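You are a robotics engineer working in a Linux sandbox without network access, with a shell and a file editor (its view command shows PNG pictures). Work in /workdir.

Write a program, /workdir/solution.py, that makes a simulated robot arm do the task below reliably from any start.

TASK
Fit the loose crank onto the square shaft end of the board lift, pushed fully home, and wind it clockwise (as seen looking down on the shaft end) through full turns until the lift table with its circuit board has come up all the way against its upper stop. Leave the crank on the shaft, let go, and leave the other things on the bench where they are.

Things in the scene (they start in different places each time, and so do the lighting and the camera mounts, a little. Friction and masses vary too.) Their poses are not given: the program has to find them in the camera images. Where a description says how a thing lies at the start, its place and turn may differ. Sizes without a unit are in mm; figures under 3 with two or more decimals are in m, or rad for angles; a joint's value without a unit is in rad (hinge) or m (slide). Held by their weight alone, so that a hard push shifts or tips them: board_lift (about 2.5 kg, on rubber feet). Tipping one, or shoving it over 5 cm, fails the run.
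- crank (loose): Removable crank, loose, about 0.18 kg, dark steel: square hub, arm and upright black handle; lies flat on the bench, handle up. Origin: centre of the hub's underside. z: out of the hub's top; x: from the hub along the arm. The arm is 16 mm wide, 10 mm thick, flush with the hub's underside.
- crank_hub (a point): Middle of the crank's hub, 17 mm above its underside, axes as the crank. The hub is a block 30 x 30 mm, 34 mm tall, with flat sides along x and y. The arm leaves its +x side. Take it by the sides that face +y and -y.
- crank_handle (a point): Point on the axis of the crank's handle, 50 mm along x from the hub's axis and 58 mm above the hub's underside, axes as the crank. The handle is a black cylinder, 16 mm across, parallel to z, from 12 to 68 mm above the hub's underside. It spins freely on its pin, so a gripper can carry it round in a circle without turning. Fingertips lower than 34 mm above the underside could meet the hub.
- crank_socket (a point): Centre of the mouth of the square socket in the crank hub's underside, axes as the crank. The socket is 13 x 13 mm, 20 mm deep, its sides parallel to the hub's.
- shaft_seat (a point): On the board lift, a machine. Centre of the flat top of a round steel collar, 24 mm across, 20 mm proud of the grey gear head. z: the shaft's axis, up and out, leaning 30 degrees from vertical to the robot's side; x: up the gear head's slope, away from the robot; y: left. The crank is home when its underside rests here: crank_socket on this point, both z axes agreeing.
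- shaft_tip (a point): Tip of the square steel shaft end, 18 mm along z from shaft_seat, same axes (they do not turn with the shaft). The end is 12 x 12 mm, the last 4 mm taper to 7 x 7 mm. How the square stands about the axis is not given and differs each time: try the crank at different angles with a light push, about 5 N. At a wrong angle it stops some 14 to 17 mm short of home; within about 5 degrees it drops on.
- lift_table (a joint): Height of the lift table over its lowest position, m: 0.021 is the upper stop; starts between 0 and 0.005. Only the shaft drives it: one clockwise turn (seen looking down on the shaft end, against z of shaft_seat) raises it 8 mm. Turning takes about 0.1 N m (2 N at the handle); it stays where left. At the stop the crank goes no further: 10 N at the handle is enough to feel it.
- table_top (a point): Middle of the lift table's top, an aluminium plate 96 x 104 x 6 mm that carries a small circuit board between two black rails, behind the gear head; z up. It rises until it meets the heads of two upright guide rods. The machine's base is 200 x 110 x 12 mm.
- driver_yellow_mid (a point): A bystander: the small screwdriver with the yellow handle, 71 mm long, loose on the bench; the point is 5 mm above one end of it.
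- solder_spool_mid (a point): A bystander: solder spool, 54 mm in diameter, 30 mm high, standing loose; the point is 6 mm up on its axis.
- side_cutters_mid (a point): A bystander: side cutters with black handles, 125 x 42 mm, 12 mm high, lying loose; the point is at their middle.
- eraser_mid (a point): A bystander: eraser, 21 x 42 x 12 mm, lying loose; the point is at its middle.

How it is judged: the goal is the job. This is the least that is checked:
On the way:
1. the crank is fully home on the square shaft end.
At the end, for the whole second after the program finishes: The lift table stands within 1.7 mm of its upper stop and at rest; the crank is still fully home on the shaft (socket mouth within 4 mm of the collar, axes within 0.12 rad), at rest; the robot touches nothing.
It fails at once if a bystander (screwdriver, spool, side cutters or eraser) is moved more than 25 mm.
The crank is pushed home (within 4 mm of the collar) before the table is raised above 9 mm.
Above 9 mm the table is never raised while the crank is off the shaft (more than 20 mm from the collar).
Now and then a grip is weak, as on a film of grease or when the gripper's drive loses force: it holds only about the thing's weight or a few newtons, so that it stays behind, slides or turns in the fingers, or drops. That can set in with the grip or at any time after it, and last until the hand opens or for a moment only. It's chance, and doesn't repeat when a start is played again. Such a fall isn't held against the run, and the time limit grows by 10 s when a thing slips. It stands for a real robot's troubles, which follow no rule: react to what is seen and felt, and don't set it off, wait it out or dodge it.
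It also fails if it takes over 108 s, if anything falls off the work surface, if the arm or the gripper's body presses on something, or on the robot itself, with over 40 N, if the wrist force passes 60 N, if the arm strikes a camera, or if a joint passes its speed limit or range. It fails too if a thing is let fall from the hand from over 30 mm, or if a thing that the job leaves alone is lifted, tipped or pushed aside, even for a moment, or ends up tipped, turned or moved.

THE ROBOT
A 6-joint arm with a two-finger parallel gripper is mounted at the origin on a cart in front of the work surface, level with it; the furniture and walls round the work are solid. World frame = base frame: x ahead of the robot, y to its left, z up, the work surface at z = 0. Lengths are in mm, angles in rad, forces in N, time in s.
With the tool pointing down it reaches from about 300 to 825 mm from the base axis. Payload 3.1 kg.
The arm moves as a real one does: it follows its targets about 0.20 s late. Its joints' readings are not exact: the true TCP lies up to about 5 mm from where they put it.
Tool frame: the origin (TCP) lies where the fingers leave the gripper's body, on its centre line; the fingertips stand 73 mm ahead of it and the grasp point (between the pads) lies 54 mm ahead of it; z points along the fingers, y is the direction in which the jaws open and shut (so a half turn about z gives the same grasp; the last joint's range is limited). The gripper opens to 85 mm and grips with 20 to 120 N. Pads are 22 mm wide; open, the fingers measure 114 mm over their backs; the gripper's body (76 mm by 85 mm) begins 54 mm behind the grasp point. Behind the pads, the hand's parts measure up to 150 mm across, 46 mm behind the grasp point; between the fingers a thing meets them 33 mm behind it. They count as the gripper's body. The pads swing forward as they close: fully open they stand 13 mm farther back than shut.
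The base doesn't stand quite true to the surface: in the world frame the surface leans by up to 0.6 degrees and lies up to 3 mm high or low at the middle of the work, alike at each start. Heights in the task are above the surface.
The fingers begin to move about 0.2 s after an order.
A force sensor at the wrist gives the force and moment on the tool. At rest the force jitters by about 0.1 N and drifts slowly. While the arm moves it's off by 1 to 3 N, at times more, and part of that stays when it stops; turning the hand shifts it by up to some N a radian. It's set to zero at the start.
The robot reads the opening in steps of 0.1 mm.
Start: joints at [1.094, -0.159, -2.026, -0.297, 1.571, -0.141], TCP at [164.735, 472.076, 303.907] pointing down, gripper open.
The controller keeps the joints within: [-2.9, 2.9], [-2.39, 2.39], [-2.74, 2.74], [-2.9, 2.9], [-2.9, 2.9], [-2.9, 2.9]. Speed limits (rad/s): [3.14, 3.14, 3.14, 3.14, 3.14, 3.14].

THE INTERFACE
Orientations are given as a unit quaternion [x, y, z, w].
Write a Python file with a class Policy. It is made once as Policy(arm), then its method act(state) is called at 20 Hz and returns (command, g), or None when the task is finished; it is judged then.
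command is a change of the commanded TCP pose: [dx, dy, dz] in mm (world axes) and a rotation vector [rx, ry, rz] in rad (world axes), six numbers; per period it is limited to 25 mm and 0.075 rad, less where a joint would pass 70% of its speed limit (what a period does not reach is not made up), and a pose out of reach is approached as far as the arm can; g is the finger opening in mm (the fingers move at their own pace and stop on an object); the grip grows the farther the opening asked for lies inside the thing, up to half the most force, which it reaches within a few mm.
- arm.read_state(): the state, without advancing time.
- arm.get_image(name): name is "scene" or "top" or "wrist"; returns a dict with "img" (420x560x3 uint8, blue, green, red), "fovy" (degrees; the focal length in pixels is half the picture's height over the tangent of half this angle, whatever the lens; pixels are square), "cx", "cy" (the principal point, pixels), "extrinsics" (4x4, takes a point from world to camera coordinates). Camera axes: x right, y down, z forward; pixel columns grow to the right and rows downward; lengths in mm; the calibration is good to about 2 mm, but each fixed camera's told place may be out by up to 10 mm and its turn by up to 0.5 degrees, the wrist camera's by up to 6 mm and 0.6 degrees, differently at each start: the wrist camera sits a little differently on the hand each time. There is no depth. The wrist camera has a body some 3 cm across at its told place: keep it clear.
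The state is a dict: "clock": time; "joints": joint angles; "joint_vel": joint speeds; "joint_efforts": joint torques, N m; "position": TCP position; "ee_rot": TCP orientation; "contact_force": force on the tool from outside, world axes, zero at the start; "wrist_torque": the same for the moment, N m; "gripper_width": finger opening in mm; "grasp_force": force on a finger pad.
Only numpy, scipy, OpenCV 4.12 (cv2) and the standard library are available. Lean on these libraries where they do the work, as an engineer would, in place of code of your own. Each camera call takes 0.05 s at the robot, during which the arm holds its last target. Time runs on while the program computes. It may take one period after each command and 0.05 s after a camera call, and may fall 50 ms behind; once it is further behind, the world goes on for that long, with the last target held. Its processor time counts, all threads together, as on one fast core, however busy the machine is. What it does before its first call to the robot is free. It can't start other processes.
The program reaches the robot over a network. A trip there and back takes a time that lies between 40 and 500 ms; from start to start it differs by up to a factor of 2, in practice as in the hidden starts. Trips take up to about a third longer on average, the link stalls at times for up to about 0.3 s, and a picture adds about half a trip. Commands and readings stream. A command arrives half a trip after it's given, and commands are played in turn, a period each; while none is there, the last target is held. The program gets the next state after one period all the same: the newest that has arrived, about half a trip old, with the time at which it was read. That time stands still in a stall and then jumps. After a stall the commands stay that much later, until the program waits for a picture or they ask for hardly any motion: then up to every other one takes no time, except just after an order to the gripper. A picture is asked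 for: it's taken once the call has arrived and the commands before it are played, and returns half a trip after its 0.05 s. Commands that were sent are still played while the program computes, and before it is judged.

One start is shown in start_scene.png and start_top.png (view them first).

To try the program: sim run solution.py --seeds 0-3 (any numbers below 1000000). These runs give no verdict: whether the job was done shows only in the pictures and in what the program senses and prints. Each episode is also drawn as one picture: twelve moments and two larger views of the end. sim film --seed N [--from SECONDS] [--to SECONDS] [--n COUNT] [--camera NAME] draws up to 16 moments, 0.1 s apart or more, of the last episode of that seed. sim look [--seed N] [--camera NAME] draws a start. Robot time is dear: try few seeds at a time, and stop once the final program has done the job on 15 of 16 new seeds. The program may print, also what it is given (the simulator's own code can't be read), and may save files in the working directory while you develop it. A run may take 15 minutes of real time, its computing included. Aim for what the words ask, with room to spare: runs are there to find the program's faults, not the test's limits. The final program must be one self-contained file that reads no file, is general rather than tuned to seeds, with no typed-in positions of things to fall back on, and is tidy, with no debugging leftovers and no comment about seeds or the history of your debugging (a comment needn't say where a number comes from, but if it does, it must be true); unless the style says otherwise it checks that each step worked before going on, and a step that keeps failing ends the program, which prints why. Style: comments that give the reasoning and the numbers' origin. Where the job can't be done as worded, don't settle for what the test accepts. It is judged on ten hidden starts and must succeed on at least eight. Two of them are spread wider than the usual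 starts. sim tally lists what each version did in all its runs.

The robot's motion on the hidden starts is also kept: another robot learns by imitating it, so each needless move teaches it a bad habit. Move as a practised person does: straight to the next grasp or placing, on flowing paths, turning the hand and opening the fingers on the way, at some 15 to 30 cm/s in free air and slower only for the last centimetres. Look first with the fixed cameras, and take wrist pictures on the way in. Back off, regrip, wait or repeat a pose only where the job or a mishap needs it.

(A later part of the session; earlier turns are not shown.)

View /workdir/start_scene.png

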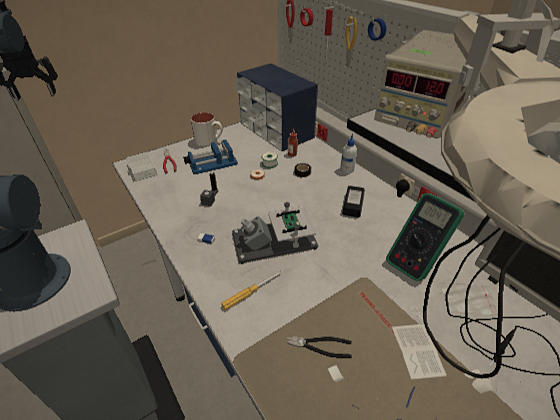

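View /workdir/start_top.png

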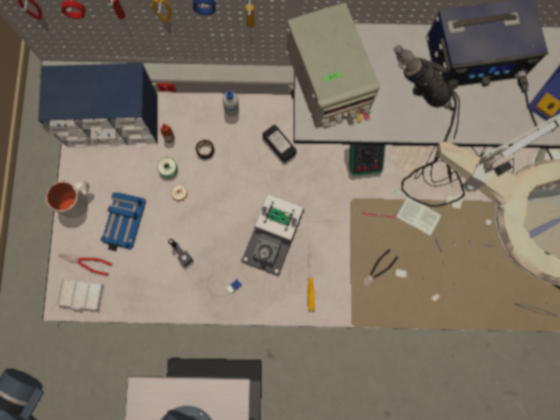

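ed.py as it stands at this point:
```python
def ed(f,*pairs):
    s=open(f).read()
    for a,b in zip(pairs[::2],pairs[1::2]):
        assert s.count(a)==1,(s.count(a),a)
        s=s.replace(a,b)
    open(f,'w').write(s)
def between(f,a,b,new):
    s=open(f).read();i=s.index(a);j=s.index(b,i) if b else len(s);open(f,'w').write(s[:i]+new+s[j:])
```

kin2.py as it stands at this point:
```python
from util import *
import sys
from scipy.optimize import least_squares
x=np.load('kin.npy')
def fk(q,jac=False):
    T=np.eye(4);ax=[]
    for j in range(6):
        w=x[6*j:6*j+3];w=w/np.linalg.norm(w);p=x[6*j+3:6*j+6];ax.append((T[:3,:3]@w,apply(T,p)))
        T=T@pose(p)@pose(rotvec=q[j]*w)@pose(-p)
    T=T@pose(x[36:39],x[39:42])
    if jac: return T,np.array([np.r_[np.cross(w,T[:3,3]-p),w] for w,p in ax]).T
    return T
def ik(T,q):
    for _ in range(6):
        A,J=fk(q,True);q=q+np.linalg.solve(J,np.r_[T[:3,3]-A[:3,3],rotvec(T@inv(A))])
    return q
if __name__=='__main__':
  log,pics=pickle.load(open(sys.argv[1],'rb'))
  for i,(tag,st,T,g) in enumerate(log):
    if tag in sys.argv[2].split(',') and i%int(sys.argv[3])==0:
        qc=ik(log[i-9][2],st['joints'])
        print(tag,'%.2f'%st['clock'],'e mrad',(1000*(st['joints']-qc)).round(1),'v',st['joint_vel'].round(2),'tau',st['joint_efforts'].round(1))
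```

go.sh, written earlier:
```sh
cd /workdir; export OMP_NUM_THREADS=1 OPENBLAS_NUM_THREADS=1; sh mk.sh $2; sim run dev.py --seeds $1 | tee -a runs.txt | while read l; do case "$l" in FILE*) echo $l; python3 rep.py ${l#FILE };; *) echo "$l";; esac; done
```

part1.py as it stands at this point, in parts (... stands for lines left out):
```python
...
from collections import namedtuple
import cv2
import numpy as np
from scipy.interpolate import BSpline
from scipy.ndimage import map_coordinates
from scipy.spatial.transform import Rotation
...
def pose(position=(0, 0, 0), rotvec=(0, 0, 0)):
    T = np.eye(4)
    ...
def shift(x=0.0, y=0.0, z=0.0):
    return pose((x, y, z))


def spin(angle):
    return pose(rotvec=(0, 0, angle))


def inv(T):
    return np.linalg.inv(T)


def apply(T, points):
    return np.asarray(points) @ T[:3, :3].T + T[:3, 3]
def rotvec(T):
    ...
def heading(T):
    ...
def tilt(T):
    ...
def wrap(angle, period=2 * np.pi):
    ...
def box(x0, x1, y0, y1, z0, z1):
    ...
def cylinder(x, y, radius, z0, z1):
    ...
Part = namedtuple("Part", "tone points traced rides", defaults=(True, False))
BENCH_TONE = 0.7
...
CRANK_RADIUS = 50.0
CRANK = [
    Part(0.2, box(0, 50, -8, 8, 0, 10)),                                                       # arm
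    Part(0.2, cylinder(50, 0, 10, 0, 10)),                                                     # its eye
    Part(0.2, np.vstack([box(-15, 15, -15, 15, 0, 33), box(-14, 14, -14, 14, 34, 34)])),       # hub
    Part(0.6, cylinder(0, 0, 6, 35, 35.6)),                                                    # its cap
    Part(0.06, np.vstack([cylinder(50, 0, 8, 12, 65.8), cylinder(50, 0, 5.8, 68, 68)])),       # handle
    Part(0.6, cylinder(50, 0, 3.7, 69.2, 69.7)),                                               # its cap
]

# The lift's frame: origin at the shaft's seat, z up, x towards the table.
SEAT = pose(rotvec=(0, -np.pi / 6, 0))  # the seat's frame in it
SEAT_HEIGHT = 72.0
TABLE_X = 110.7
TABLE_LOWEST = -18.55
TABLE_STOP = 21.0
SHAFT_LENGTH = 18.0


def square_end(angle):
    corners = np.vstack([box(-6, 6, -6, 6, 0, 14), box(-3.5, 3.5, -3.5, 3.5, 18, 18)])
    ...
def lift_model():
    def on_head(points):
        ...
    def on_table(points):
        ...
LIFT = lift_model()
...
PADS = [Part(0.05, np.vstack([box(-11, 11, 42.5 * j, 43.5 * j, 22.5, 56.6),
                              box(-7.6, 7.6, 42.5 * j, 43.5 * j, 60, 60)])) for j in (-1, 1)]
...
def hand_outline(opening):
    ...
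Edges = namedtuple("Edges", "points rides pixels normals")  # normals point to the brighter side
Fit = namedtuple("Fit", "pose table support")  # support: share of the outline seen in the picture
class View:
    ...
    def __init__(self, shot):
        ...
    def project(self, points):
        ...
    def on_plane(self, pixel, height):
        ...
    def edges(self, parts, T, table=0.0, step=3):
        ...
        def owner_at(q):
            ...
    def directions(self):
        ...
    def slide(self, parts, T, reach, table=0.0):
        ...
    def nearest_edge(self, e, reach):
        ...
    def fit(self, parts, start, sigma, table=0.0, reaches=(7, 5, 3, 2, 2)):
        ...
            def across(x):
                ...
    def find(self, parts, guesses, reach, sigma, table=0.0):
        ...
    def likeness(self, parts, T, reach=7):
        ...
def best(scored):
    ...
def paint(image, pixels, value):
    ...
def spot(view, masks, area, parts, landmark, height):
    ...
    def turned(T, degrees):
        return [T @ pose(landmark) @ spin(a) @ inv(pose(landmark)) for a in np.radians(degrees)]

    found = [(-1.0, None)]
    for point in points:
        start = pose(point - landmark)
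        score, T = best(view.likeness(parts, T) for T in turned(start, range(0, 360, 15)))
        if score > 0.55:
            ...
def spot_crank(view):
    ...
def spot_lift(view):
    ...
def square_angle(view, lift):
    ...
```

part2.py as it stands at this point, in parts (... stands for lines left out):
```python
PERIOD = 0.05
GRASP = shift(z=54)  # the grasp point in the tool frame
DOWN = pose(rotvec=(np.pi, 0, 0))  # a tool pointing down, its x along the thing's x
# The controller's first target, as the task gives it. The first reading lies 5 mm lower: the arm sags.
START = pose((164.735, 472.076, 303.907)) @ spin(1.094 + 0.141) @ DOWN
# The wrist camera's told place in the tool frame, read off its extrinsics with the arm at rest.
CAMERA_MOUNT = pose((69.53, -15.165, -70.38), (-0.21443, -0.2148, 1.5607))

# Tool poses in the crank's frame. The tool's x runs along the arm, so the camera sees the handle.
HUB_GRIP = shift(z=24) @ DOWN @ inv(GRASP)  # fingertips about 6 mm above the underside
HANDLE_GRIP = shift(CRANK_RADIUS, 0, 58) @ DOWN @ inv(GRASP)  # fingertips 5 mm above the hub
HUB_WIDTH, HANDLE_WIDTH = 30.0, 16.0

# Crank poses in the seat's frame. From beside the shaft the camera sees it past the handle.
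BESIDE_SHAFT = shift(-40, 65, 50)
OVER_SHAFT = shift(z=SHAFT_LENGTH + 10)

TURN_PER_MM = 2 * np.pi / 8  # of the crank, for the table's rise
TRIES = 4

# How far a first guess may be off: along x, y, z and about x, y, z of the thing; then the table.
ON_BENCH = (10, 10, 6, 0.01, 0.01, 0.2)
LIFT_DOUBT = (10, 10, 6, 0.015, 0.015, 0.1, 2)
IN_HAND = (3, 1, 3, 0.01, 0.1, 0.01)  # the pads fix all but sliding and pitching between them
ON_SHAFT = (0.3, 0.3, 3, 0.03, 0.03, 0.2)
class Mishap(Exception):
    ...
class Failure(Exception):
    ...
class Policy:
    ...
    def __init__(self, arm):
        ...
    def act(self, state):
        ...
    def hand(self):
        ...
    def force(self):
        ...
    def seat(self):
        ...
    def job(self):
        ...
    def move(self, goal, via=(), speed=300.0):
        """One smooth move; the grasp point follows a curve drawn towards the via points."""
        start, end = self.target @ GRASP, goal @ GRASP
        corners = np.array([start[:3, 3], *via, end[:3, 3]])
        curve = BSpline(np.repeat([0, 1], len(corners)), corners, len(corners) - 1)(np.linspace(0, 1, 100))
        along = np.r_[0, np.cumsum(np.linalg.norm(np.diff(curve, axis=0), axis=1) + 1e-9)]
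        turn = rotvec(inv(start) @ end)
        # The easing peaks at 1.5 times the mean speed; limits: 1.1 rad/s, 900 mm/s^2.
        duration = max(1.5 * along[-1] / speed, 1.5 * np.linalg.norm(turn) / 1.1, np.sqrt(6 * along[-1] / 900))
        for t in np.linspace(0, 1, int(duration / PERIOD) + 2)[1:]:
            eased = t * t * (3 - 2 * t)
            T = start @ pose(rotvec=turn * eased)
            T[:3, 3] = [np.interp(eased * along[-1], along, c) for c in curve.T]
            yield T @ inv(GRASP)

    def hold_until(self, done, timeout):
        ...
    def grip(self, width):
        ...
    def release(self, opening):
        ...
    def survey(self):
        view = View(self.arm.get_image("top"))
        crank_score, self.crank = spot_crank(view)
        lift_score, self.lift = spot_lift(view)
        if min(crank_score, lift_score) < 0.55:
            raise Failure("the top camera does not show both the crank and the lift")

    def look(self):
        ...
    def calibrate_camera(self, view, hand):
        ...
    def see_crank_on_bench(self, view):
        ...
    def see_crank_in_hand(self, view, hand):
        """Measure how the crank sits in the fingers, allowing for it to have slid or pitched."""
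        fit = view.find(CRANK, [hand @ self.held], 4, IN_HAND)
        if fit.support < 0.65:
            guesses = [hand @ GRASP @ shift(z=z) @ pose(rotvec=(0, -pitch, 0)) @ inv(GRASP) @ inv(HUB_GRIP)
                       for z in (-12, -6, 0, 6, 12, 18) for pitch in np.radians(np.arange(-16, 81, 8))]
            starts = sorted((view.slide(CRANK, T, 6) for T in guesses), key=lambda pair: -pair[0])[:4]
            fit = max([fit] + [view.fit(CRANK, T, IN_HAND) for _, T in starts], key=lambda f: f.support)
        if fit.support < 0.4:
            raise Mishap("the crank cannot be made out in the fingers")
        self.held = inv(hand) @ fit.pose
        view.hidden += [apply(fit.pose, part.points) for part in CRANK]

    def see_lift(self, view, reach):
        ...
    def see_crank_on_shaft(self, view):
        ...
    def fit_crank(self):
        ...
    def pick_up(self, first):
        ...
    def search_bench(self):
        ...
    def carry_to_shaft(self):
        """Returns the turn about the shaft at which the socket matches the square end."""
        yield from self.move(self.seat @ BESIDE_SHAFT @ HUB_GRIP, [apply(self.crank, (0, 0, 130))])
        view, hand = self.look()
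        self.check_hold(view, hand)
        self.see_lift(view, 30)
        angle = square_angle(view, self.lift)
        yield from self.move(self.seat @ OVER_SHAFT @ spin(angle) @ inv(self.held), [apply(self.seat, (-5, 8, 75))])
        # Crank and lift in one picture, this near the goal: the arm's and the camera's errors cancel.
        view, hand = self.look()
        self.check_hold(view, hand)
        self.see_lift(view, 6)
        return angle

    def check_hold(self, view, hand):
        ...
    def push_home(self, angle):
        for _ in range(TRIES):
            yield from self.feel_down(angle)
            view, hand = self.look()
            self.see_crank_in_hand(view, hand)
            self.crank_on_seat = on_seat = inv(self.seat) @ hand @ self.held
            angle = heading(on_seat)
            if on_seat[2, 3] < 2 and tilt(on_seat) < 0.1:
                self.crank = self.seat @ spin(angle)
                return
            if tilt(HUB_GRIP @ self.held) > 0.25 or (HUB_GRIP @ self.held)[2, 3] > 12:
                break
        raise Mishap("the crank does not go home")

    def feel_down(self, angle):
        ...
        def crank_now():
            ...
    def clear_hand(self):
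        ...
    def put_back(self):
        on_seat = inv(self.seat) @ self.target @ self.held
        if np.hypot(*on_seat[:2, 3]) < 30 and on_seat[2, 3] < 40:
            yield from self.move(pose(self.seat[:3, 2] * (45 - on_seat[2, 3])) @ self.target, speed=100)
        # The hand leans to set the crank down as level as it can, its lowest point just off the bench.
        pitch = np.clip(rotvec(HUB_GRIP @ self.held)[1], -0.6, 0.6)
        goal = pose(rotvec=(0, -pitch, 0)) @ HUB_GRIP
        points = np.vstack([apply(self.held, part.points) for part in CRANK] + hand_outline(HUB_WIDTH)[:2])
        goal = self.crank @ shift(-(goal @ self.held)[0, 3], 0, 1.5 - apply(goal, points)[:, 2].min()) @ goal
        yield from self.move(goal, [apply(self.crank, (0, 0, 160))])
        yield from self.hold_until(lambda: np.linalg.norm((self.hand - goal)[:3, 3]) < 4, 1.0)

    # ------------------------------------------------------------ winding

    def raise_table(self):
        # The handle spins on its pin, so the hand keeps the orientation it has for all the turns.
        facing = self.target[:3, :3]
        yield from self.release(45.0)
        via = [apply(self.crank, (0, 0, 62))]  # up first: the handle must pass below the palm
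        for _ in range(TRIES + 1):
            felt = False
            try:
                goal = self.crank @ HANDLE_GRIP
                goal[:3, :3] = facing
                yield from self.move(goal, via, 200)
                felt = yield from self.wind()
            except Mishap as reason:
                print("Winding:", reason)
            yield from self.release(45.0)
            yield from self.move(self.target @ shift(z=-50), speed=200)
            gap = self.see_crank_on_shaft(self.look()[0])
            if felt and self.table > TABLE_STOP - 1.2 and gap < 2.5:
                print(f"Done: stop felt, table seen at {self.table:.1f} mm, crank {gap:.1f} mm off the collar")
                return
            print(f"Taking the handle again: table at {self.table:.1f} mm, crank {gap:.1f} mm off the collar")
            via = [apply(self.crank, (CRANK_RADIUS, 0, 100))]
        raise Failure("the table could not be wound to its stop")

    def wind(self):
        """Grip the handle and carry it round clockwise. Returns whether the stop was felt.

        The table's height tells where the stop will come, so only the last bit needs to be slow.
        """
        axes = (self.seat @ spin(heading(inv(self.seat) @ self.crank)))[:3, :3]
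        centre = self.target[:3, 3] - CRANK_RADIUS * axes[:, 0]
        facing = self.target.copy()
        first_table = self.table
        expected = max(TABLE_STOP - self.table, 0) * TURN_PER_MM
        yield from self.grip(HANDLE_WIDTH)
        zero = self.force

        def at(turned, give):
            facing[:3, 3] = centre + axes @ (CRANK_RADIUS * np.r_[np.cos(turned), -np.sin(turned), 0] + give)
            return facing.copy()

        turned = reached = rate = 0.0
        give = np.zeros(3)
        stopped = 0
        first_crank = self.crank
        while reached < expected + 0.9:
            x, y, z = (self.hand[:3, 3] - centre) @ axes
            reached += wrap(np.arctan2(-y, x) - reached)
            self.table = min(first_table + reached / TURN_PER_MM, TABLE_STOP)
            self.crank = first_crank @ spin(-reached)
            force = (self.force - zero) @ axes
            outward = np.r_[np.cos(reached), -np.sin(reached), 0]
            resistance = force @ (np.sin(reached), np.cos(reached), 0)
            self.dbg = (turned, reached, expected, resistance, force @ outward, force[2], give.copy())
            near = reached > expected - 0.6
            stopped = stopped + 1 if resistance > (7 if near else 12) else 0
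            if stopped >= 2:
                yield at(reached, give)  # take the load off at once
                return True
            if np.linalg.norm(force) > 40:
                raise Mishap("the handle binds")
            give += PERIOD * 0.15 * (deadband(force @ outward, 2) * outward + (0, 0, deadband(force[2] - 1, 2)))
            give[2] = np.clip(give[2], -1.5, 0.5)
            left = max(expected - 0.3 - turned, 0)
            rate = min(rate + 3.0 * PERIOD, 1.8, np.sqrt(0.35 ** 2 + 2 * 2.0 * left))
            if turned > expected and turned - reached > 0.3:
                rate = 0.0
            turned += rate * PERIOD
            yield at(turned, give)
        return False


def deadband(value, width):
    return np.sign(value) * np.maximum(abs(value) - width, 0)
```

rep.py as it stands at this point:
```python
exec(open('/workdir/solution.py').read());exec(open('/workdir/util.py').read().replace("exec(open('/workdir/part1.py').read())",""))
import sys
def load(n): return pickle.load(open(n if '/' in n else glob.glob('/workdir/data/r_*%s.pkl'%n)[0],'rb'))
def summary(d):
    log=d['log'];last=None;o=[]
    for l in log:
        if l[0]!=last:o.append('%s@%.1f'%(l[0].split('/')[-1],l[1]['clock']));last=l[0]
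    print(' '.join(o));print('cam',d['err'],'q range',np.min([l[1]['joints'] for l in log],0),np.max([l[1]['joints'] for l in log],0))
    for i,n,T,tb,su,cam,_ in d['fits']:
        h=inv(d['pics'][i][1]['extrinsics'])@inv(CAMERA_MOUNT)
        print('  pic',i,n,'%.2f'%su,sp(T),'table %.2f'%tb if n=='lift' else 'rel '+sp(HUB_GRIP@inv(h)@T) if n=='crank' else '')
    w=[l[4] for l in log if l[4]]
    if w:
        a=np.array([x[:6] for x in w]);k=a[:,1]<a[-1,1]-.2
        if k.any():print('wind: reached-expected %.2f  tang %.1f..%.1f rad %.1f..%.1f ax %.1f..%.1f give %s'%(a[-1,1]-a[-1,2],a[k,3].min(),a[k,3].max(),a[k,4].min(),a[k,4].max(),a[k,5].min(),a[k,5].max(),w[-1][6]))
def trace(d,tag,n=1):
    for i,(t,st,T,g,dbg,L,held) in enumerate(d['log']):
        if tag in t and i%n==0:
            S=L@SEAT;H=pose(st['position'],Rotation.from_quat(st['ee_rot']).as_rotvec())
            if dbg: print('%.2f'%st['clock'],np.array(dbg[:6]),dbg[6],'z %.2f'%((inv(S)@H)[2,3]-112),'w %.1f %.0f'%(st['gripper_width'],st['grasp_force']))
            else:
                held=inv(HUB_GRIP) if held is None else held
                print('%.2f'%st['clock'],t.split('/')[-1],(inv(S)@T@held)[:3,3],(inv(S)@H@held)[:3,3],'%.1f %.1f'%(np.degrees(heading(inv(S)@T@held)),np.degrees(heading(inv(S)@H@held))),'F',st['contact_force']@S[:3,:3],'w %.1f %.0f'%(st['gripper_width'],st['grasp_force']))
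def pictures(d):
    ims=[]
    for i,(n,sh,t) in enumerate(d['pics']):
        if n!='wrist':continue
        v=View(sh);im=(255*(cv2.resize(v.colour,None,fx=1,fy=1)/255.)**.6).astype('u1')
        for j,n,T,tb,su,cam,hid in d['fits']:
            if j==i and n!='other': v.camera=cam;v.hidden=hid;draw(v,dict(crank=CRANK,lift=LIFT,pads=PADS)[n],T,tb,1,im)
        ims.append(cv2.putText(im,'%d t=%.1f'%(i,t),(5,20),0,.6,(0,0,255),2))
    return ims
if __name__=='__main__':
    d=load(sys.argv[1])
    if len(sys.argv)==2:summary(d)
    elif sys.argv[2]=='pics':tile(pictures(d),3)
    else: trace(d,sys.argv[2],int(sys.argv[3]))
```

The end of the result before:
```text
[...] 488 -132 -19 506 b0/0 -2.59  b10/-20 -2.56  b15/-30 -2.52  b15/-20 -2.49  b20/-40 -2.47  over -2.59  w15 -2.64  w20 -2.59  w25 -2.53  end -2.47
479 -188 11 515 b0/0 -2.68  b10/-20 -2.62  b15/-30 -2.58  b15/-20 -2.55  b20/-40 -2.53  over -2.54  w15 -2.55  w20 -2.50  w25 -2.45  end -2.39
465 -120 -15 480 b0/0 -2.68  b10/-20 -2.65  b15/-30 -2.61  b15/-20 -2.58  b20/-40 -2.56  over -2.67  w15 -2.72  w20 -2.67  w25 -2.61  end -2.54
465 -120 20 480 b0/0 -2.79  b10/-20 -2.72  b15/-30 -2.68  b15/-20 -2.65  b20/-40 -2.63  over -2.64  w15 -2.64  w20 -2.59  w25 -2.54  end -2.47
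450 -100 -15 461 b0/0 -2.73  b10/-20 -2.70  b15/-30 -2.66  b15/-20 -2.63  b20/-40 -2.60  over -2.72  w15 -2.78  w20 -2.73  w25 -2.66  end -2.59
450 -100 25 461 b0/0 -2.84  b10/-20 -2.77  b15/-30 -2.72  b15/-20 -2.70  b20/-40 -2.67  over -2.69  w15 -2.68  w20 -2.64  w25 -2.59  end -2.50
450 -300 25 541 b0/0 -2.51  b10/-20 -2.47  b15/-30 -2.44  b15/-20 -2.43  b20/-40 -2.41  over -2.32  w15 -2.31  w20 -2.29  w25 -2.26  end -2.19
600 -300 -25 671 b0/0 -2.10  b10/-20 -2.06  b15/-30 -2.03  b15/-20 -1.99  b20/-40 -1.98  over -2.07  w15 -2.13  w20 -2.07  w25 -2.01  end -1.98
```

```bash
cd /workdir; export OMP_NUM_THREADS=1 OPENBLAS_NUM_THREADS=1; python3 - <<'E'
from ed import *
ed('part1.py','''def inv(T):''','''def pitch(angle):
    return pose(rotvec=(0, angle, 0))


def inv(T):''','SEAT = pose(rotvec=(0, -np.pi / 6, 0))','SEAT = pitch(-np.pi / 6)')
ed('part2.py','''HANDLE_GRIP = shift(CRANK_RADIUS, 0, 58) @ DOWN @ inv(GRASP)  # fingertips 5 mm above the hub
''','',
'''# Tool poses in the crank's frame. The tool's x runs along the arm, so the camera sees the handle.''','''# The tool in the crank's frame. Its x runs along the arm, so the camera sees hub and handle.''',
'''# Crank poses in the seat's frame. From''','''HANDLE = (CRANK_RADIUS, 0, 58)
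# The handle spins on its pin, so the hand keeps one orientation in the seat's frame all the way round.
# It stands 20 degrees more upright than the shaft: square on, a near lift folds the elbow to its limit.
WINDING = pitch(np.radians(20)) @ DOWN @ inv(GRASP)

# Crank poses in the seat's frame. From''','BESIDE_SHAFT = shift(-40, 65, 50)','BESIDE_SHAFT = shift(-30, 66, 48)',
'''        yield from self.move(self.seat @ BESIDE_SHAFT @ HUB_GRIP,''','''        # Near the base the hand stays more upright for this picture, again to spare the elbow.
        upright = pitch(np.radians(np.clip((550 - np.hypot(*self.lift[:2, 3])) / 4, 0, 15)))
        yield from self.move(self.seat @ upright @ BESIDE_SHAFT @ HUB_GRIP,''',
'''pose(rotvec=(0, -pitch, 0)) @ inv(GRASP) @ inv(HUB_GRIP)
                       for z in (-12, -6, 0, 6, 12, 18) for pitch in''','''pitch(-a) @ inv(GRASP) @ inv(HUB_GRIP)
                       for z in (-12, -6, 0, 6, 12, 18) for a in''',
'''        pitch = np.clip(rotvec(HUB_GRIP @ self.held)[1], -0.6, 0.6)
        goal = pose(rotvec=(0, -pitch, 0)) @ HUB_GRIP''','''        goal = pitch(-np.clip(rotvec(HUB_GRIP @ self.held)[1], -0.6, 0.6)) @ HUB_GRIP''',
'self.crank_on_seat = on_seat','on_seat','< 0.55:\n            raise Failure("the top','< 0.7:\n            raise Failure("the top','if score > 0.55:','if score > 0.7:')
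between('part2.py','    def raise_table','def deadband','''    def raise_table(self):
        yield from self.release(55.0)
        via = [apply(self.crank, (0, 0, 70))]  # up first: the handle must pass below the palm
        for _ in range(TRIES + 1):
            felt = False
            try:
                handle = apply(inv(self.seat) @ self.crank, HANDLE)
                yield from self.move(self.seat @ pose(handle) @ WINDING, via, 200)
                felt = yield from self.wind()
            except Mishap as reason:
                print("Winding:", reason)
            gap = yield from self.withdraw()
            # The camera reads the table to about 0.3 mm, so it can vouch for a stop that a slip hid.
            if self.table > TABLE_STOP - (0.8 if felt else 0.25):
                break
            print(f"Taking the handle again, table at {self.table:.1f} mm")
            via = [apply(self.crank, (CRANK_RADIUS, 0, 105))]
        else:
            raise Failure("the table could not be wound to its stop")
        if gap > MAX_GAP:
            gap = yield from self.reseat()
        print(f"Done: table seen at {self.table:.1f} mm, stop {'felt' if felt else 'not felt'}, "
              f"crank seen {gap:.1f} mm off the collar")

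    def withdraw(self):
        """Let go, draw back over the shaft and look at the result. Returns the crank's gap."""
        yield from self.release(50.0)
        x, y, _ = (inv(self.seat) @ self.target @ GRASP)[:3, 3]
        yield from self.move(self.seat @ shift(0.4 * x, 0.4 * y, 115) @ WINDING, [apply(self.seat, (x, y, 115))], 200)
        return self.see_crank_on_shaft(self.look()[0])

    def reseat(self):
        """The crank has crept up the shaft. A push on the handle would jam it, so take it by the hub."""
        angle = heading(inv(self.seat) @ self.crank)
        grip = spin(wrap(angle, np.pi) - angle) @ HUB_GRIP  # either way round: the nearer
        yield from self.move(self.crank @ shift(z=80) @ grip)
        yield from self.move(self.crank @ grip, speed=150)
        yield from self.grip(HUB_WIDTH)
        self.held = inv(grip)
        yield from self.feel_down(angle)
        yield from self.release(50.0)
        yield from self.move(self.crank @ shift(z=60) @ grip)
        gap = yield from self.withdraw()
        if gap > MAX_GAP:
            raise Failure(f"the crank stays {gap:.1f} mm off the collar")
        return gap

    def wind(self):
        """Grip the handle and carry it round clockwise. Returns whether the stop was felt.

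        The table's height tells to within about 0.3 rad where the stop will come. So only the last
        bit is slow, and the hand never goes far past it, where it would drag the machine along.
        """
        first_crank, first_table, first_target = self.crank, self.table, self.target
        axes = first_crank[:3, :3]
        expected = max(TABLE_STOP - first_table, 0) * TURN_PER_MM
        yield from self.grip(HANDLE_WIDTH)
        zero = self.force

        def target(angle):
            offset = CRANK_RADIUS * np.r_[np.cos(angle) - 1, -np.sin(angle), 0] + give
            return pose(axes @ offset) @ first_target

        turned = reached = rate = 0.0  # commanded and measured angle; commanded rad/s
        give = np.zeros(3)
        history = []  # of the resistance before the last bit
        resisting = 0
        while reached < expected + 0.6:
            x, y, _ = ((self.hand - first_target) @ GRASP)[:3, 3] @ axes
            reached += wrap(np.arctan2(-y, x + CRANK_RADIUS) - reached)
            self.table = min(first_table + reached / TURN_PER_MM, TABLE_STOP)
            self.crank = first_crank @ spin(-reached)
            force = (self.force - zero) @ axes
            outward = np.r_[np.cos(reached), -np.sin(reached), 0]
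            resistance = force @ (np.sin(reached), np.cos(reached), 0)
            self.dbg = (turned, reached, expected, resistance, force @ outward, force[2], give.copy())
            if np.linalg.norm(force) > 40:
                raise Mishap("the handle binds")
            # The machine begins to slide at about 8 N, so the stop is taken as a small rise over the
            # usual 2 N; by the time the hand has halted, the push has grown to about 10 N.
            if reached < expected - 0.45:
                history.append(resistance)
                limit = 10.0
            else:
                limit = np.median(history[-15:] or [2.0]) + 3.5
            resisting = resisting + 1 if resistance > limit else 0
            if resisting >= 3:
                yield target(reached)  # take the load off at once
                return True
            # Yield slowly to forces that do no work, but do not follow the crank up the shaft.
            give += PERIOD * 0.15 * (deadband(force @ outward, 2) * outward + (0, 0, deadband(force[2] - 1, 2)))
            give[2] = np.clip(give[2], -1.5, 0.5)
            left = max(expected - 0.3 - turned, 0)
            rate = min(rate + 3.0 * PERIOD, 1.8, np.sqrt(0.3 ** 2 + 2 * 2.0 * left))
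            if turned < expected - 0.3 or turned - reached < 0.3:  # wait when the readings stall
                turned += rate * PERIOD
            yield target(turned)
        return False


''')
ed('part2.py','TRIES = 4\n','TRIES = 4\nMAX_GAP = 3.0\n')
E
sh go.sh 3,8,20,58
```

```text
seed 3: ran (26.22 s, 0.42 s of it while the program computed)
peaks (forces smoothed over 0.04 s; joint_speed as a share of its limit): {'wrist_N': 9.81, 'joint_speed': 0.53}
printed:
Done: table seen at 21.3 mm, stop felt, crank seen 1.7 mm off the collar
FILE /workdir/data/r_4838466347.pkl
move@0.0 hold_until@4.5 move@5.1 feel_down@7.3 hold_until@11.1 move@11.8 hold_until@12.4 wind@13.1 hold_until@23.4 move@23.9 @24.6
cam [-1.88  0.14  3.68] q range [-0.75 -0.5  -2.66 -1.71  1.57 -0.79] [ 1.09  0.43 -2.03 -0.29  1.95 -0.14]
  pic 1 pads 0.95 [449.77 -24.8  163.64] [-175.85  -38.15    0.06] 
  pic 1 crank 0.93 [449.68 -24.83  -1.9 ] [ 0.51  0.28 24.23] rel [  1.85  -0.05 -83.86] [ 0.48  0.14 -0.25]
  pic 2 crank 0.94 [ 436.66 -134.66   98.97] [  0.71 -22.44   4.13] rel [-0.86 -0.06 -0.5 ] [ 0.24  0.22 -0.11]
  pic 2 lift 0.83 [ 483.39 -218.     69.54] [0.86 0.05 3.32] table 0.06
  pic 3 crank 0.84 [ 463.36 -212.08   95.58] [  6.65 -28.5  -15.3 ] rel [-0.87 -0.03 -0.47] [ 0.32  0.25 -0.04]
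  pic 3 lift 0.96 [ 483.95 -217.14   70.24] [ 0.94 -0.23  3.21] table -0.12
  pic 4 crank 0.88 [ 484.25 -217.79   70.88] [  7.25 -29.55 -17.92] rel [-0.92  0.04 -0.45] [ 0.29  0.34 -0.13]
  pic 5 lift 0.93 [ 483.54 -217.07   69.25] [ 0.94 -0.03  2.92] table 21.31
  pic 5 crank 0.81 [ 482.71 -217.22   70.69] [-39.04 -15.13 133.17] rel [ 54.2  -29.29 -67.8 ] [-27.83  -7.79 132.88]
wind: reached-expected -0.27  tang -0.5..4.3 rad -9.1..8.3 ax -6.3..8.5 give [ 0.03 -0.49 -1.07]
seed 8: ran (25.87 s, 0.26 s of it while the program computed)
peaks (forces smoothed over 0.04 s; joint_speed as a share of its limit): {'wrist_N': 12.94, 'joint_speed': 0.5}
printed:
Done: table seen at 21.2 mm, stop felt, crank seen -0.4 mm off the collar
FILE /workdir/data/r_4842261008.pkl
move@0.0 hold_until@4.7 move@5.3 feel_down@8.0 hold_until@11.9 move@12.6 hold_until@13.3 wind@14.0 hold_until@22.9 move@23.4 @24.1
cam [0.14 2.63 3.16] q range [-0.74 -0.52 -2.66 -1.65  1.56 -0.9 ] [ 1.09  0.38 -2.03 -0.29  1.99  0.76]
  pic 1 pads 0.94 [432.42 -15.62 162.58] [-160.32   81.82    0.19] 
  pic 1 crank 0.96 [430.56 -21.73  -3.11] [  0.16   0.69 -55.25] rel [  4.04  -2.38 -84.52] [-0.14  0.55 -1.2 ]
  pic 2 crank 0.95 [ 419.68 -122.    100.15] [  1.72 -19.34   8.36] rel [-2.02 -0.43 -0.09] [-0.23  0.08  0.08]
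  pic 2 lift 0.84 [ 477.25 -191.16   69.84] [ 0.41 -0.19 11.1 ] table 3.71
  pic 3 crank 0.88 [ 452.64 -184.09   97.86] [  7.39 -27.33  -4.56] rel [-2.08 -0.26 -0.13] [-0.05  0.13  0.06]
  pic 3 lift 0.97 [ 478.31 -190.13   69.61] [ 0.59 -0.24 10.83] table 3.93
  pic 4 crank 0.91 [ 478.59 -190.22   70.44] [  8.39 -29.12  -8.68] rel [-2.1  -0.27  0.  ] [-0.12  0.26  0.02]
  pic 5 lift 0.96 [ 477.84 -190.32   69.46] [ 0.42 -0.11 10.93] table 21.24
  pic 5 crank 0.93 [ 477.69 -190.34   68.94] [ 16.3  -25.64 -40.28] rel [ 15.4   27.86 -88.29] [  9.02 -17.66 -51.68]
wind: reached-expected -0.19  tang -0.3..3.6 rad -7.1..5.7 ax -4.5..9.5 give [-0.51  0.51 -0.18]
seed 20: ran (24.6 s, 0.33 s of it while the program computed)
peaks (forces smoothed over 0.04 s; joint_speed as a share of its limit): {'wrist_N': 10.86, 'joint_speed': 0.57}
printed:
Done: table seen at 20.9 mm, stop felt, crank seen 1.4 mm off the collar
FILE /workdir/data/r_4839997709.pkl
move@0.0 hold_until@4.2 move@4.7 feel_down@6.9 hold_until@10.4 move@10.9 hold_until@11.6 wind@12.2 hold_until@21.9 move@22.3 @23.0
cam [-1.86  0.1   3.5 ] q range [-0.41 -0.44 -2.52 -1.81  1.53 -0.42] [ 1.09  0.57 -2.03 -0.29  1.62  0.08]
  pic 1 pads 0.93 [447.1   19.33 163.69] [-177.85  -27.47    0.07] 
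  pic 1 crank 0.94 [451.97  20.19  -1.72] [ 0.52  0.68 17.68] rel [  6.86  -0.72 -83.9 ] [0.56 0.55 0.12]
  pic 2 crank 0.93 [529.42 -12.65  92.63] [ -2.85 -26.49 -10.45] rel [-0.81 -0.11 -0.59] [ 0.11  0.01 -0.03]
  pic 2 lift 0.82 [ 573.5  -106.68   69.8 ] [  0.64   0.37 -14.18] table 1.22
  pic 3 crank 0.94 [554.9  -93.75 101.24] [ -3.87 -29.7  -12.2 ] rel [-0.89 -0.04 -0.66] [ 0.2   0.04 -0.01]
  pic 3 lift 0.93 [ 573.41 -105.74   70.71] [  0.77   0.25 -14.2 ] table 1.20
  pic 4 crank 0.93 [ 574.17 -105.76   70.97] [ -3.64 -29.56 -11.5 ] rel [-0.98 -0.08 -0.73] [0.18 0.13 0.01]
  pic 5 lift 0.91 [ 572.32 -104.56   70.2 ] [  0.66   0.21 -14.56] table 20.91
  pic 5 crank 0.84 [ 571.64 -104.19   71.39] [  39.43  -16.96 -146.32] rel [ 61.25  18.7  -66.65] [  27.19   -7.72 -134.97]
wind: reached-expected -0.33  tang -0.3..3.3 rad -8.4..4.8 ax -5.5..7.1 give [-0.21  0.32 -1.1 ]
seed 58: ran (25.28 s, 0.22 s of it while the program computed)
peaks (forces smoothed over 0.04 s; joint_speed as a share of its limit): {'wrist_N': 11.25, 'joint_speed': 0.61}
printed:
Done: table seen at 21.5 mm, stop felt, crank seen -0.6 mm off the collar
FILE /workdir/data/r_4839078574.pkl
move@0.0 hold_until@4.7 move@5.2 feel_down@7.2 hold_until@11.2 move@11.9 hold_until@12.6 wind@13.3 hold_until@22.6 move@23.0 @23.7
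cam [-4.67  2.53  1.59] q range [-0.54 -0.38 -2.62 -1.99  1.57 -0.25] [ 1.09  0.51 -2.03 -0.29  1.65  0.03]
  pic 1 pads 0.93 [541.09 -24.64 161.4 ] [-179.99   -1.31    0.08] 
  pic 1 crank 0.96 [537.52 -28.84  -2.26] [ 0.31  0.31 -0.5 ] rel [  1.19  -1.66 -84.08] [ 0.3   0.26 -1.33]
  pic 2 crank 0.97 [480.15 -47.92  99.32] [ -2.22 -16.98 -14.23] rel [-0.83 -0.08 -0.41] [-0.    0.14  0.16]
  pic 2 lift 0.88 [ 486.21 -134.98   70.69] [  0.25   0.08 -17.08] table 3.81
  pic 3 crank 0.88 [ 465.71 -122.21  100.53] [ -2.65 -27.91 -23.75] rel [-0.8  -0.06 -0.35] [0.08 0.13 0.29]
  pic 3 lift 0.95 [ 486.49 -134.12   71.49] [  0.44   0.25 -17.16] table 3.87
  pic 4 crank 0.96 [ 487.2  -134.32   71.31] [ -1.83 -29.92 -25.16] rel [-0.88 -0.04 -0.32] [0.14 0.25 0.33]
  pic 5 lift 0.93 [ 486.47 -134.06   70.38] [  0.49   0.12 -17.15] table 21.53
  pic 5 crank 0.91 [ 486.45 -133.9    69.62] [  9.99 -29.96 -67.38] rel [ 16.94  29.67 -87.94] [  9.06 -17.74 -51.08]
wind: reached-expected 0.00  tang -0.4..4.0 rad -9.9..6.6 ax -5.2..8.2 give [-1.22  0.24 -0.3 ]
seed 3 drawn, picture: /workdir/pics/film_13_3.png
seed 8 drawn, picture: /workdir/pics/film_13_8.png
seed 20 drawn, picture: /workdir/pics/film_13_20.png
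seed 58 drawn, picture: /workdir/pics/film_13_58.png
4 run
```

```bash
cd /workdir; export OMP_NUM_THREADS=1 OPENBLAS_NUM_THREADS=1; cat >> rep.py <<'E'
E
cat > t11.py <<'E'
from rep import *
from kin2 import ik
for n in sys.argv[1:]:
    d=load(n);log=d['log'];idx=[i for i,l in enumerate(log) if l[4]]
    if idx:
      e=idx[-1];l=log[e];r=l[4];i0=idx[0];L=l[5]
      print(n,'res',np.array([log[i][4][3] for i in idx[-36::2]]).round(1))
      F=np.array([x[1]['contact_force'] for x in log[e:e+12]])-l[1]['contact_force']
      H=lambda st:pose(st['position'],Rotation.from_quat(st['ee_rot']).as_rotvec())
      t=log[e-1][2][:3,3]-log[e-4][2][:3,3];t/=np.linalg.norm(t)+1e-9
      print('   after',(r[3]-F@t).round(1))
    q=log[0][1]['joints'];Q=[]
    for l in log: q=ik(l[2],q);Q.append(q)
    v=abs(np.diff(Q,axis=0))/.05/3.14;m={}
    for l,a in zip(log[1:],v): m[l[0]]=max(m.get(l[0],(0,0)),(a.max().round(2),a.argmax()+1))
    print('   ',{k:(float(a),int(b)) for k,(a,b) in m.items() if a>.3})
E
python3 t11.py 8466347 2261008 9997709 9078574
```

View /workdir/pics/film_13_20.png

```text
8466347 res [2.3 2.1 2.9 2.3 2.  2.6 1.8 1.3 2.3 2.  1.6 1.5 2.  2.  2.5 4.  5.1 6.3]
   after [ 6.5  7.2  8.1  8.6  9.2  8.3  7.7  6.9  5.8  1.2 -0.   0.9]
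    {'move': (0.64, 4)}
2261008 res [1.6 1.3 2.3 1.9 1.6 1.6 1.3 1.9 1.5 1.6 1.6 1.6 1.9 2.1 2.6 4.1 5.2 6. ]
   after [7.  7.5 8.  8.5 9.  9.6 9.3 9.3 8.  7.4 2.6 1.8]
    {'carry_to_shaft/move': (0.47, 6), 'move': (0.6, 4)}
9997709 res [2.2 2.7 2.7 1.8 3.  2.4 2.6 2.1 2.8 3.  2.9 1.9 2.3 3.7 4.5 5.4 5.8 6.7]
   after [7.  7.9 8.5 9.2 8.9 8.3 5.7 4.3 4.2 1.8 2.3 2.1]
    {'carry_to_shaft/move': (0.36, 4), 'move': (0.68, 4)}
9078574 res [1.6 1.8 2.2 1.8 1.6 2.  1.7 1.8 2.2 2.  2.  1.9 2.  2.  2.1 2.7 5.  7.1]
   after [7.8 8.1 9.1 9.7 9.8 9.9 9.8 9.9 8.4 0.2 1.4 0.4]
    {'carry_to_shaft/move': (0.32, 4), 'move': (0.76, 4)}
```

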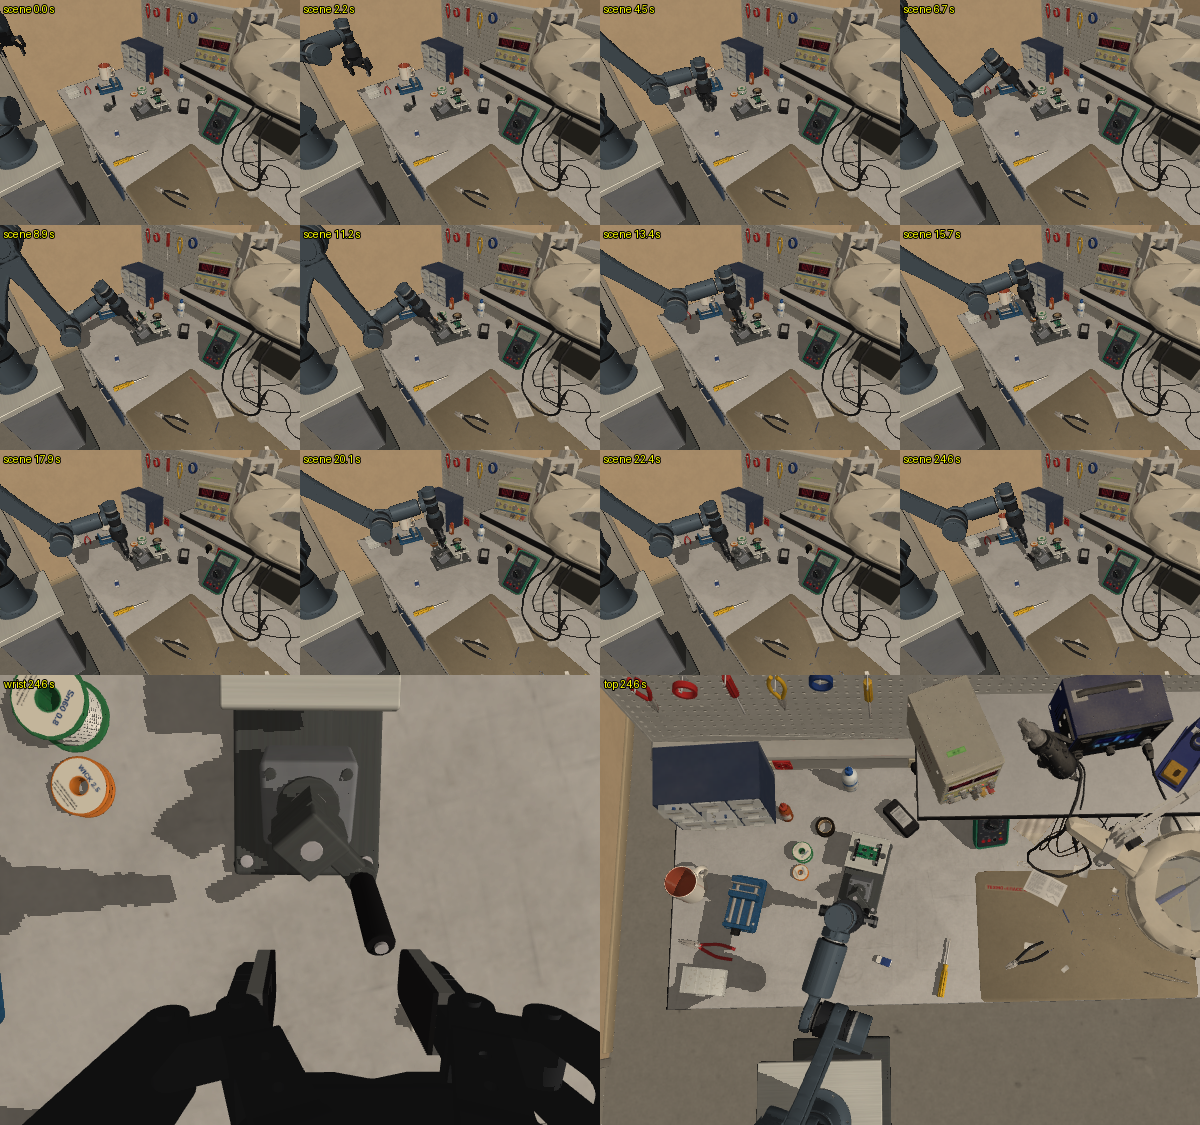

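```bash
cd /workdir; export OMP_NUM_THREADS=1 OPENBLAS_NUM_THREADS=1; python3 - <<'E'
from ed import *
ed('part1.py','TABLE_LOWEST = -18.55','TABLE_LOWEST = -18.8')
ed('part2.py','''        # The easing peaks at 1.5 times the mean speed; limits: 1.1 rad/s, 900 mm/s^2.
        duration = max(1.5 * along[-1] / speed, 1.5 * np.linalg.norm(turn) / 1.1, np.sqrt(6 * along[-1] / 900))
''','''        # The easing peaks at 1.5 times the mean speed. Limits: 1.2 rad/s turning, 900 mm/s^2, and
        # 0.5 rad/s tilting, because near the base the wrist joint runs three times as fast as the tilt.
        duration = max(1.5 * along[-1] / speed, 1.5 * abs(turn[2]) / 1.2, 1.5 * np.hypot(*turn[:2]) / 0.5,
                       np.sqrt(6 * along[-1] / 900))
''','''            gap = yield from self.withdraw()
            # The camera reads the table to about 0.3 mm, so it can vouch for a stop that a slip hid.
            if self.table > TABLE_STOP - (0.8 if felt else 0.25):
''','''            before = self.lift
            gap = yield from self.withdraw()
            # A machine that came along with the hand tells of the stop as well as the force does.
            dragged = np.linalg.norm((self.lift - before)[:2, 3]) > 8
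            if (felt or dragged) and self.table > TABLE_STOP - 0.7:
''','''        print(f"Done: table seen at {self.table:.1f} mm, stop {'felt' if felt else 'not felt'}, "
              f"crank seen {gap:.1f} mm off the collar")''','''        print(f"Done: stop reached, table seen at {self.table:.1f} mm, crank {gap:.1f} mm off the collar")''',
'shift(0.4 * x, 0.4 * y, 115)','shift(0.4 * x + 10, 0.4 * y, 115)','''            if reached < expected - 0.45:''','''            if reached < expected - 0.5:''')
ed('rep.py',"    for i,n,T,tb,su,cam,_ in d['fits']:","    print('supports',' '.join('%s%d:%.2f'%(n[0],i,su)+('(%.1f)'%tb if n=='lift' else '') for i,n,T,tb,su,cam,_ in d['fits']))\n    for i,n,T,tb,su,cam,_ in d['fits']*('V' in os.environ):","import sys","import sys,os",
"    w=[l[4] for l in log if l[4]]","""    fd=[l for l in log if 'feel_down' in l[0]]
    if fd:
        F=np.array([l[1]['contact_force']@(l[5]@SEAT)[:3,:3] for l in fd]);F-=F[min(10,len(F)-1)];print('insert maxF',abs(F[:-4]).max(0),'end',F[-1],'min grasp',min([l[1]['grasp_force'] for l in log if 'carry' in l[0] or l[4]]))
    w=[l[4] for l in log if l[4]]""")
E
sh go.sh 5,6,11,23,25,44,45,52
```

```text
seed 5: ran (29.65 s, 0.29 s of it while the program computed)
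peaks (forces smoothed over 0.04 s; joint_speed as a share of its limit): {'wrist_N': 14.85, 'joint_speed': 0.4}
printed:
Done: stop reached, table seen at 22.0 mm, crank 1.4 mm off the collar
FILE /workdir/data/r_4925080242.pkl
move@0.0 hold_until@4.7 move@5.3 feel_down@8.0 hold_until@12.1 move@12.9 hold_until@14.0 wind@14.7 hold_until@26.7 move@27.1 @27.9
cam [-5.45 -0.95 -0.84] q range [-0.62 -0.45 -2.56 -1.86  1.54 -0.46] [ 1.09  0.54 -2.03 -0.29  1.79  0.8 ]
supports p1:0.95 c1:0.96 c2:0.89 l2:0.83(0.4) c3:0.92 l3:0.98(0.4) c4:0.93 l5:0.94(22.0) c5:0.84
insert maxF [0.43 0.89 1.29] end [-0.75 -0.01  4.36] min grasp 55.50834987312555
wind: reached-expected 0.30  tang -0.3..3.6 rad -6.3..6.4 ax -4.4..11.9 give [ 0.36 -0.    0.5 ]
seed 6: ran (27.52 s, 0.38 s of it while the program computed)
peaks (forces smoothed over 0.04 s; joint_speed as a share of its limit): {'wrist_N': 15.18, 'joint_speed': 0.4}
printed:
Done: stop reached, table seen at 21.9 mm, crank 0.3 mm off the collar
FILE /workdir/data/r_4923826176.pkl
move@0.0 hold_until@4.3 move@4.9 feel_down@7.8 hold_until@12.0 move@12.7 hold_until@13.7 wind@14.4 hold_until@24.4 move@25.0 @25.7
cam [-1.41 -1.48  5.53] q range [-0.66 -0.41 -2.55 -1.78  1.57 -1.22] [ 1.09  0.53 -2.03 -0.29  1.84 -0.14]
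supports p1:0.98 c1:0.97 c2:0.94 l2:0.84(5.4) c3:0.93 l3:0.94(5.1) c4:0.93 l5:0.89(21.9) c5:0.82
insert maxF [0.65 1.35 0.77] end [-0.87 -0.01  4.28] min grasp 46.25337302684784
wind: reached-expected 0.27  tang -0.4..6.0 rad -5.9..2.8 ax -7.6..11.3 give [ 0.23 -0.23 -0.5 ]
seed 11: ran (46.57 s, 0.45 s of it while the program computed)
peaks (forces smoothed over 0.04 s; joint_speed as a share of its limit): {'wrist_N': 24.61, 'joint_speed': 0.39}
printed:
Taking the handle again, table at 23.3 mm
Done: stop reached, table seen at 23.8 mm, crank 2.2 mm off the collar
FILE /workdir/data/r_4950245006.pkl
move@0.0 hold_until@4.4 move@4.9 feel_down@7.5 hold_until@23.5 move@24.2 hold_until@25.3 wind@25.9 hold_until@38.4 move@38.8 move@39.4 hold_until@40.6 wind@41.2 hold_until@43.7 move@44.1 @44.9
cam [ 3.33 -1.16  0.  ] q range [-0.67 -0.53 -2.64 -1.86  1.57 -0.52] [ 1.09  0.51 -2.03 -0.29  1.82  0.06]
supports p1:0.98 c1:0.93 c2:0.94 l2:0.78(1.2) c3:0.87 l3:0.97(1.2) c4:0.88 l5:0.90(23.3) c5:0.80 l6:0.88(23.8) c6:0.71
insert maxF [4.26 6.88 4.55] end [-4.09  1.9   4.33] min grasp 58.381619453430176
wind: reached-expected 0.53  tang -1.2..4.4 rad -6.7..7.7 ax -2.5..19.7 give [ 0.91 -0.3   0.5 ]
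seed 23: ran (27.7 s, 0.49 s of it while the program computed)
peaks (forces smoothed over 0.04 s; joint_speed as a share of its limit): {'wrist_N': 10.43, 'joint_speed': 0.39}
printed:
Done: stop reached, table seen at 21.6 mm, crank -0.3 mm off the collar
FILE /workdir/data/r_4923796956.pkl
move@0.0 hold_until@4.8 move@5.4 feel_down@8.3 hold_until@12.5 move@13.3 hold_until@14.4 wind@15.1 hold_until@24.8 move@25.2 @25.9
cam [-0.04 -0.07  6.64] q range [-0.66 -0.31 -2.55 -1.87  1.56 -0.81] [ 1.09  0.55 -2.03 -0.29  1.74 -0.14]
supports p1:0.98 c1:0.95 c2:0.93 l2:0.89(2.9) c3:0.91 l3:0.93(3.1) c4:0.87 l5:0.95(21.6) c5:0.90
insert maxF [1.5  0.98 0.58] end [-0.72  0.15  4.  ] min grasp 58.40623140335083
wind: reached-expected -0.04  tang 0.0..3.5 rad -6.3..2.6 ax -5.1..7.9 give [ 0.5   0.01 -0.38]
seed 25: ran (91.14 s, 0.39 s of it while the program computed)
peaks (forces smoothed over 0.04 s; joint_speed as a share of its limit): {'wrist_N': 23.51, 'joint_speed': 0.38}
printed:
Fitting the crank: the socket does not take the square end
Taking the handle again, table at 23.3 mm
Taking the handle again, table at 24.0 mm
Done: stop reached, table seen at 24.2 mm, crank 1.5 mm off the collar
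FILE /workdir/data/r_5036287173.pkl
move@0.0 hold_until@4.0 move@4.5 feel_down@7.4 move@37.7 hold_until@40.6 hold_until@40.9 move@41.3 move@42.0 hold_until@43.3 move@43.8 feel_down@46.7 hold_until@63.8 move@64.4 hold_until@65.5 wind@66.3 hold_until@78.6 move@79.0 move@79.7 hold_until@80.7 wind@81.3 hold_until@83.8 move@84.2 move@84.9 hold_until@85.9 wind@86.5 hold_until@88.3 move@88.7 @89.5
cam [1.08 4.01 1.77] q range [-0.91 -0.34 -2.66 -1.65  1.55 -1.82] [ 1.09  0.43 -2.03 -0.29  1.96  0.66]
supports p1:0.95 c1:0.92 c2:0.93 l2:0.82(1.5) c3:0.91 l3:0.91(1.6) c4:0.95 c5:0.92 l5:0.84(1.7) c6:0.92 l6:0.92(1.6) c7:0.86 l8:0.94(23.3) c8:0.90 l9:0.91(24.0) c9:0.82 l10:0.88(24.2) c10:0.83
insert maxF [ 8.94  9.56 13.59] end [-3.11  9.64  4.67] min grasp 58.401864767074585
wind: reached-expected 0.32  tang -0.2..3.3 rad -5.6..0.2 ax -1.1..7.2 give [-0.22  0.03  0.5 ]
seed 44: ran (38.44 s, 0.42 s of it while the program computed)
peaks (forces smoothed over 0.04 s; joint_speed as a share of its limit): {'wrist_N': 16.89, 'joint_speed': 0.36}
printed:
Taking the handle again, table at 22.6 mm
Taking the handle again, table at 23.4 mm
Done: stop reached, table seen at 23.3 mm, crank 1.7 mm off the collar
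FILE /workdir/data/r_4977682494.pkl
move@0.0 hold_until@4.3 move@4.9 feel_down@7.8 hold_until@11.1 move@11.8 hold_until@12.9 wind@13.6 hold_until@25.6 move@26.2 move@26.9 hold_until@28.1 wind@28.7 hold_until@31.3 move@31.7 move@32.4 hold_until@33.5 wind@34.0 hold_until@35.6 move@36.0 @36.7
cam [-0.96  4.25  5.47] q range [-0.92 -0.39 -2.57 -1.27  1.56 -1.21] [ 1.09  0.38 -1.97 -0.29  2.07 -0.14]
supports p1:0.95 c1:0.86 c2:0.94 l2:0.80(2.6) c3:0.86 l3:0.88(2.4) c4:0.84 l5:0.91(22.6) c5:0.84 l6:0.91(23.4) c6:0.78 l7:0.92(23.3) c7:0.73
insert maxF [0.98 1.74 1.17] end [-1.74  4.03  4.54] min grasp 58.392013907432556
wind: reached-expected 0.25  tang -0.6..2.0 rad -4.0..2.3 ax -0.2..4.8 give [ 0.15 -0.02  0.5 ]
seed 45: ran (44.08 s, 0.34 s of it while the program computed)
peaks (forces smoothed over 0.04 s; joint_speed as a share of its limit): {'wrist_N': 14.06, 'joint_speed': 0.32}
printed:
Taking the handle again, table at 22.3 mm
Taking the handle again, table at 23.8 mm
Taking the handle again, table at 24.1 mm
Done: stop reached, table seen at 24.1 mm, crank 2.1 mm off the collar
FILE /workdir/data/r_4981979560.pkl
move@0.0 hold_until@4.8 move@5.4 feel_down@8.1 hold_until@12.3 move@13.0 hold_until@14.1 wind@14.8 hold_until@25.8 move@26.3 move@27.0 hold_until@28.0 wind@28.7 hold_until@31.5 move@31.9 move@32.7 hold_until@33.7 wind@34.3 hold_until@37.0 move@37.4 move@38.2 hold_until@39.2 wind@39.9 hold_until@41.2 move@41.6 @42.4
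cam [1.66 0.86 0.01] q range [-0.82 -0.34 -2.54 -1.44  1.56 -1.01] [ 1.09  0.44 -1.99 -0.29  2.02  0.07]
supports p1:0.96 c1:0.96 c2:0.94 l2:0.80(2.6) c3:0.78 l3:0.92(4.9) c4:0.81 l5:0.89(22.3) c5:0.88 l6:0.89(23.8) c6:0.87 l7:0.87(24.1) c7:0.88 l8:0.85(24.1) c8:0.88
insert maxF [0.94 0.65 1.61] end [-1.88  2.5   4.35] min grasp 55.26019351556897
wind: reached-expected 0.18  tang -0.6..1.5 rad -3.6..0.4 ax -0.7..2.6 give [0.   0.   0.14]
seed 52: ran (39.71 s, 0.43 s of it while the program computed)
peaks (forces smoothed over 0.04 s; joint_speed as a share of its limit): {'wrist_N': 15.56, 'joint_speed': 0.42}
printed:
Taking the handle again, table at 19.8 mm
Taking the handle again, table at 19.7 mm
Taking the handle again, table at 19.7 mm
Taking the handle again, table at 19.7 mm
Taking the handle again, table at 19.6 mm
Giving up: the table could not be wound to its stop
FILE /workdir/data/r_4998451846.pkl
move@0.0 hold_until@4.8 move@5.3 feel_down@8.0 hold_until@11.5 move@12.0 hold_until@13.1 wind@13.7 hold_until@22.6 move@23.0 move@23.7 hold_until@24.6 wind@25.2 hold_until@26.2 move@26.5 move@27.3 hold_until@28.2 wind@28.8 hold_until@29.7 move@30.0 move@30.8 hold_until@31.7 wind@32.3 hold_until@33.3 move@33.7 move@34.4 hold_until@35.4 wind@36.0 hold_until@37.0 move@37.3 @38.1
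cam [ 2.48  0.97 -3.05] q range [-0.66 -0.32 -2.57 -1.89  1.53 -0.3 ] [ 1.09  0.54 -1.99 -0.29  1.69  0.5 ]
supports p1:0.95 c1:0.94 c2:0.96 l2:0.91(1.8) c3:0.90 l3:0.96(1.2) c4:0.89 l5:0.89(19.8) c5:0.86 l6:0.93(19.7) c6:0.85 l7:0.92(19.7) c7:0.87 l8:0.88(19.7) c8:0.88 l9:0.91(19.6) c9:0.87
insert maxF [1.55 1.12 1.  ] end [-0.25 -0.8   4.47] min grasp 58.39674532413483
wind: reached-expected -0.68  tang -0.8..5.0 rad -4.5..2.5 ax -2.8..2.7 give [ 0.07 -0.01  0.01]
seed 5 drawn, picture: /workdir/pics/film_21_5.png
seed 6 drawn, picture: /workdir/pics/film_21_6.png
seed 11 drawn, picture: /workdir/pics/film_21_11.png
seed 23 drawn, picture: /workdir/pics/film_21_23.png
seed 25 drawn, picture: /workdir/pics/film_21_25.png
seed 44 drawn, picture: /workdir/pics/film_21_44.png
seed 45 drawn, picture: /workdir/pics/film_21_45.png
seed 52 drawn, picture: /workdir/pics/film_21_52.png
8 run
```

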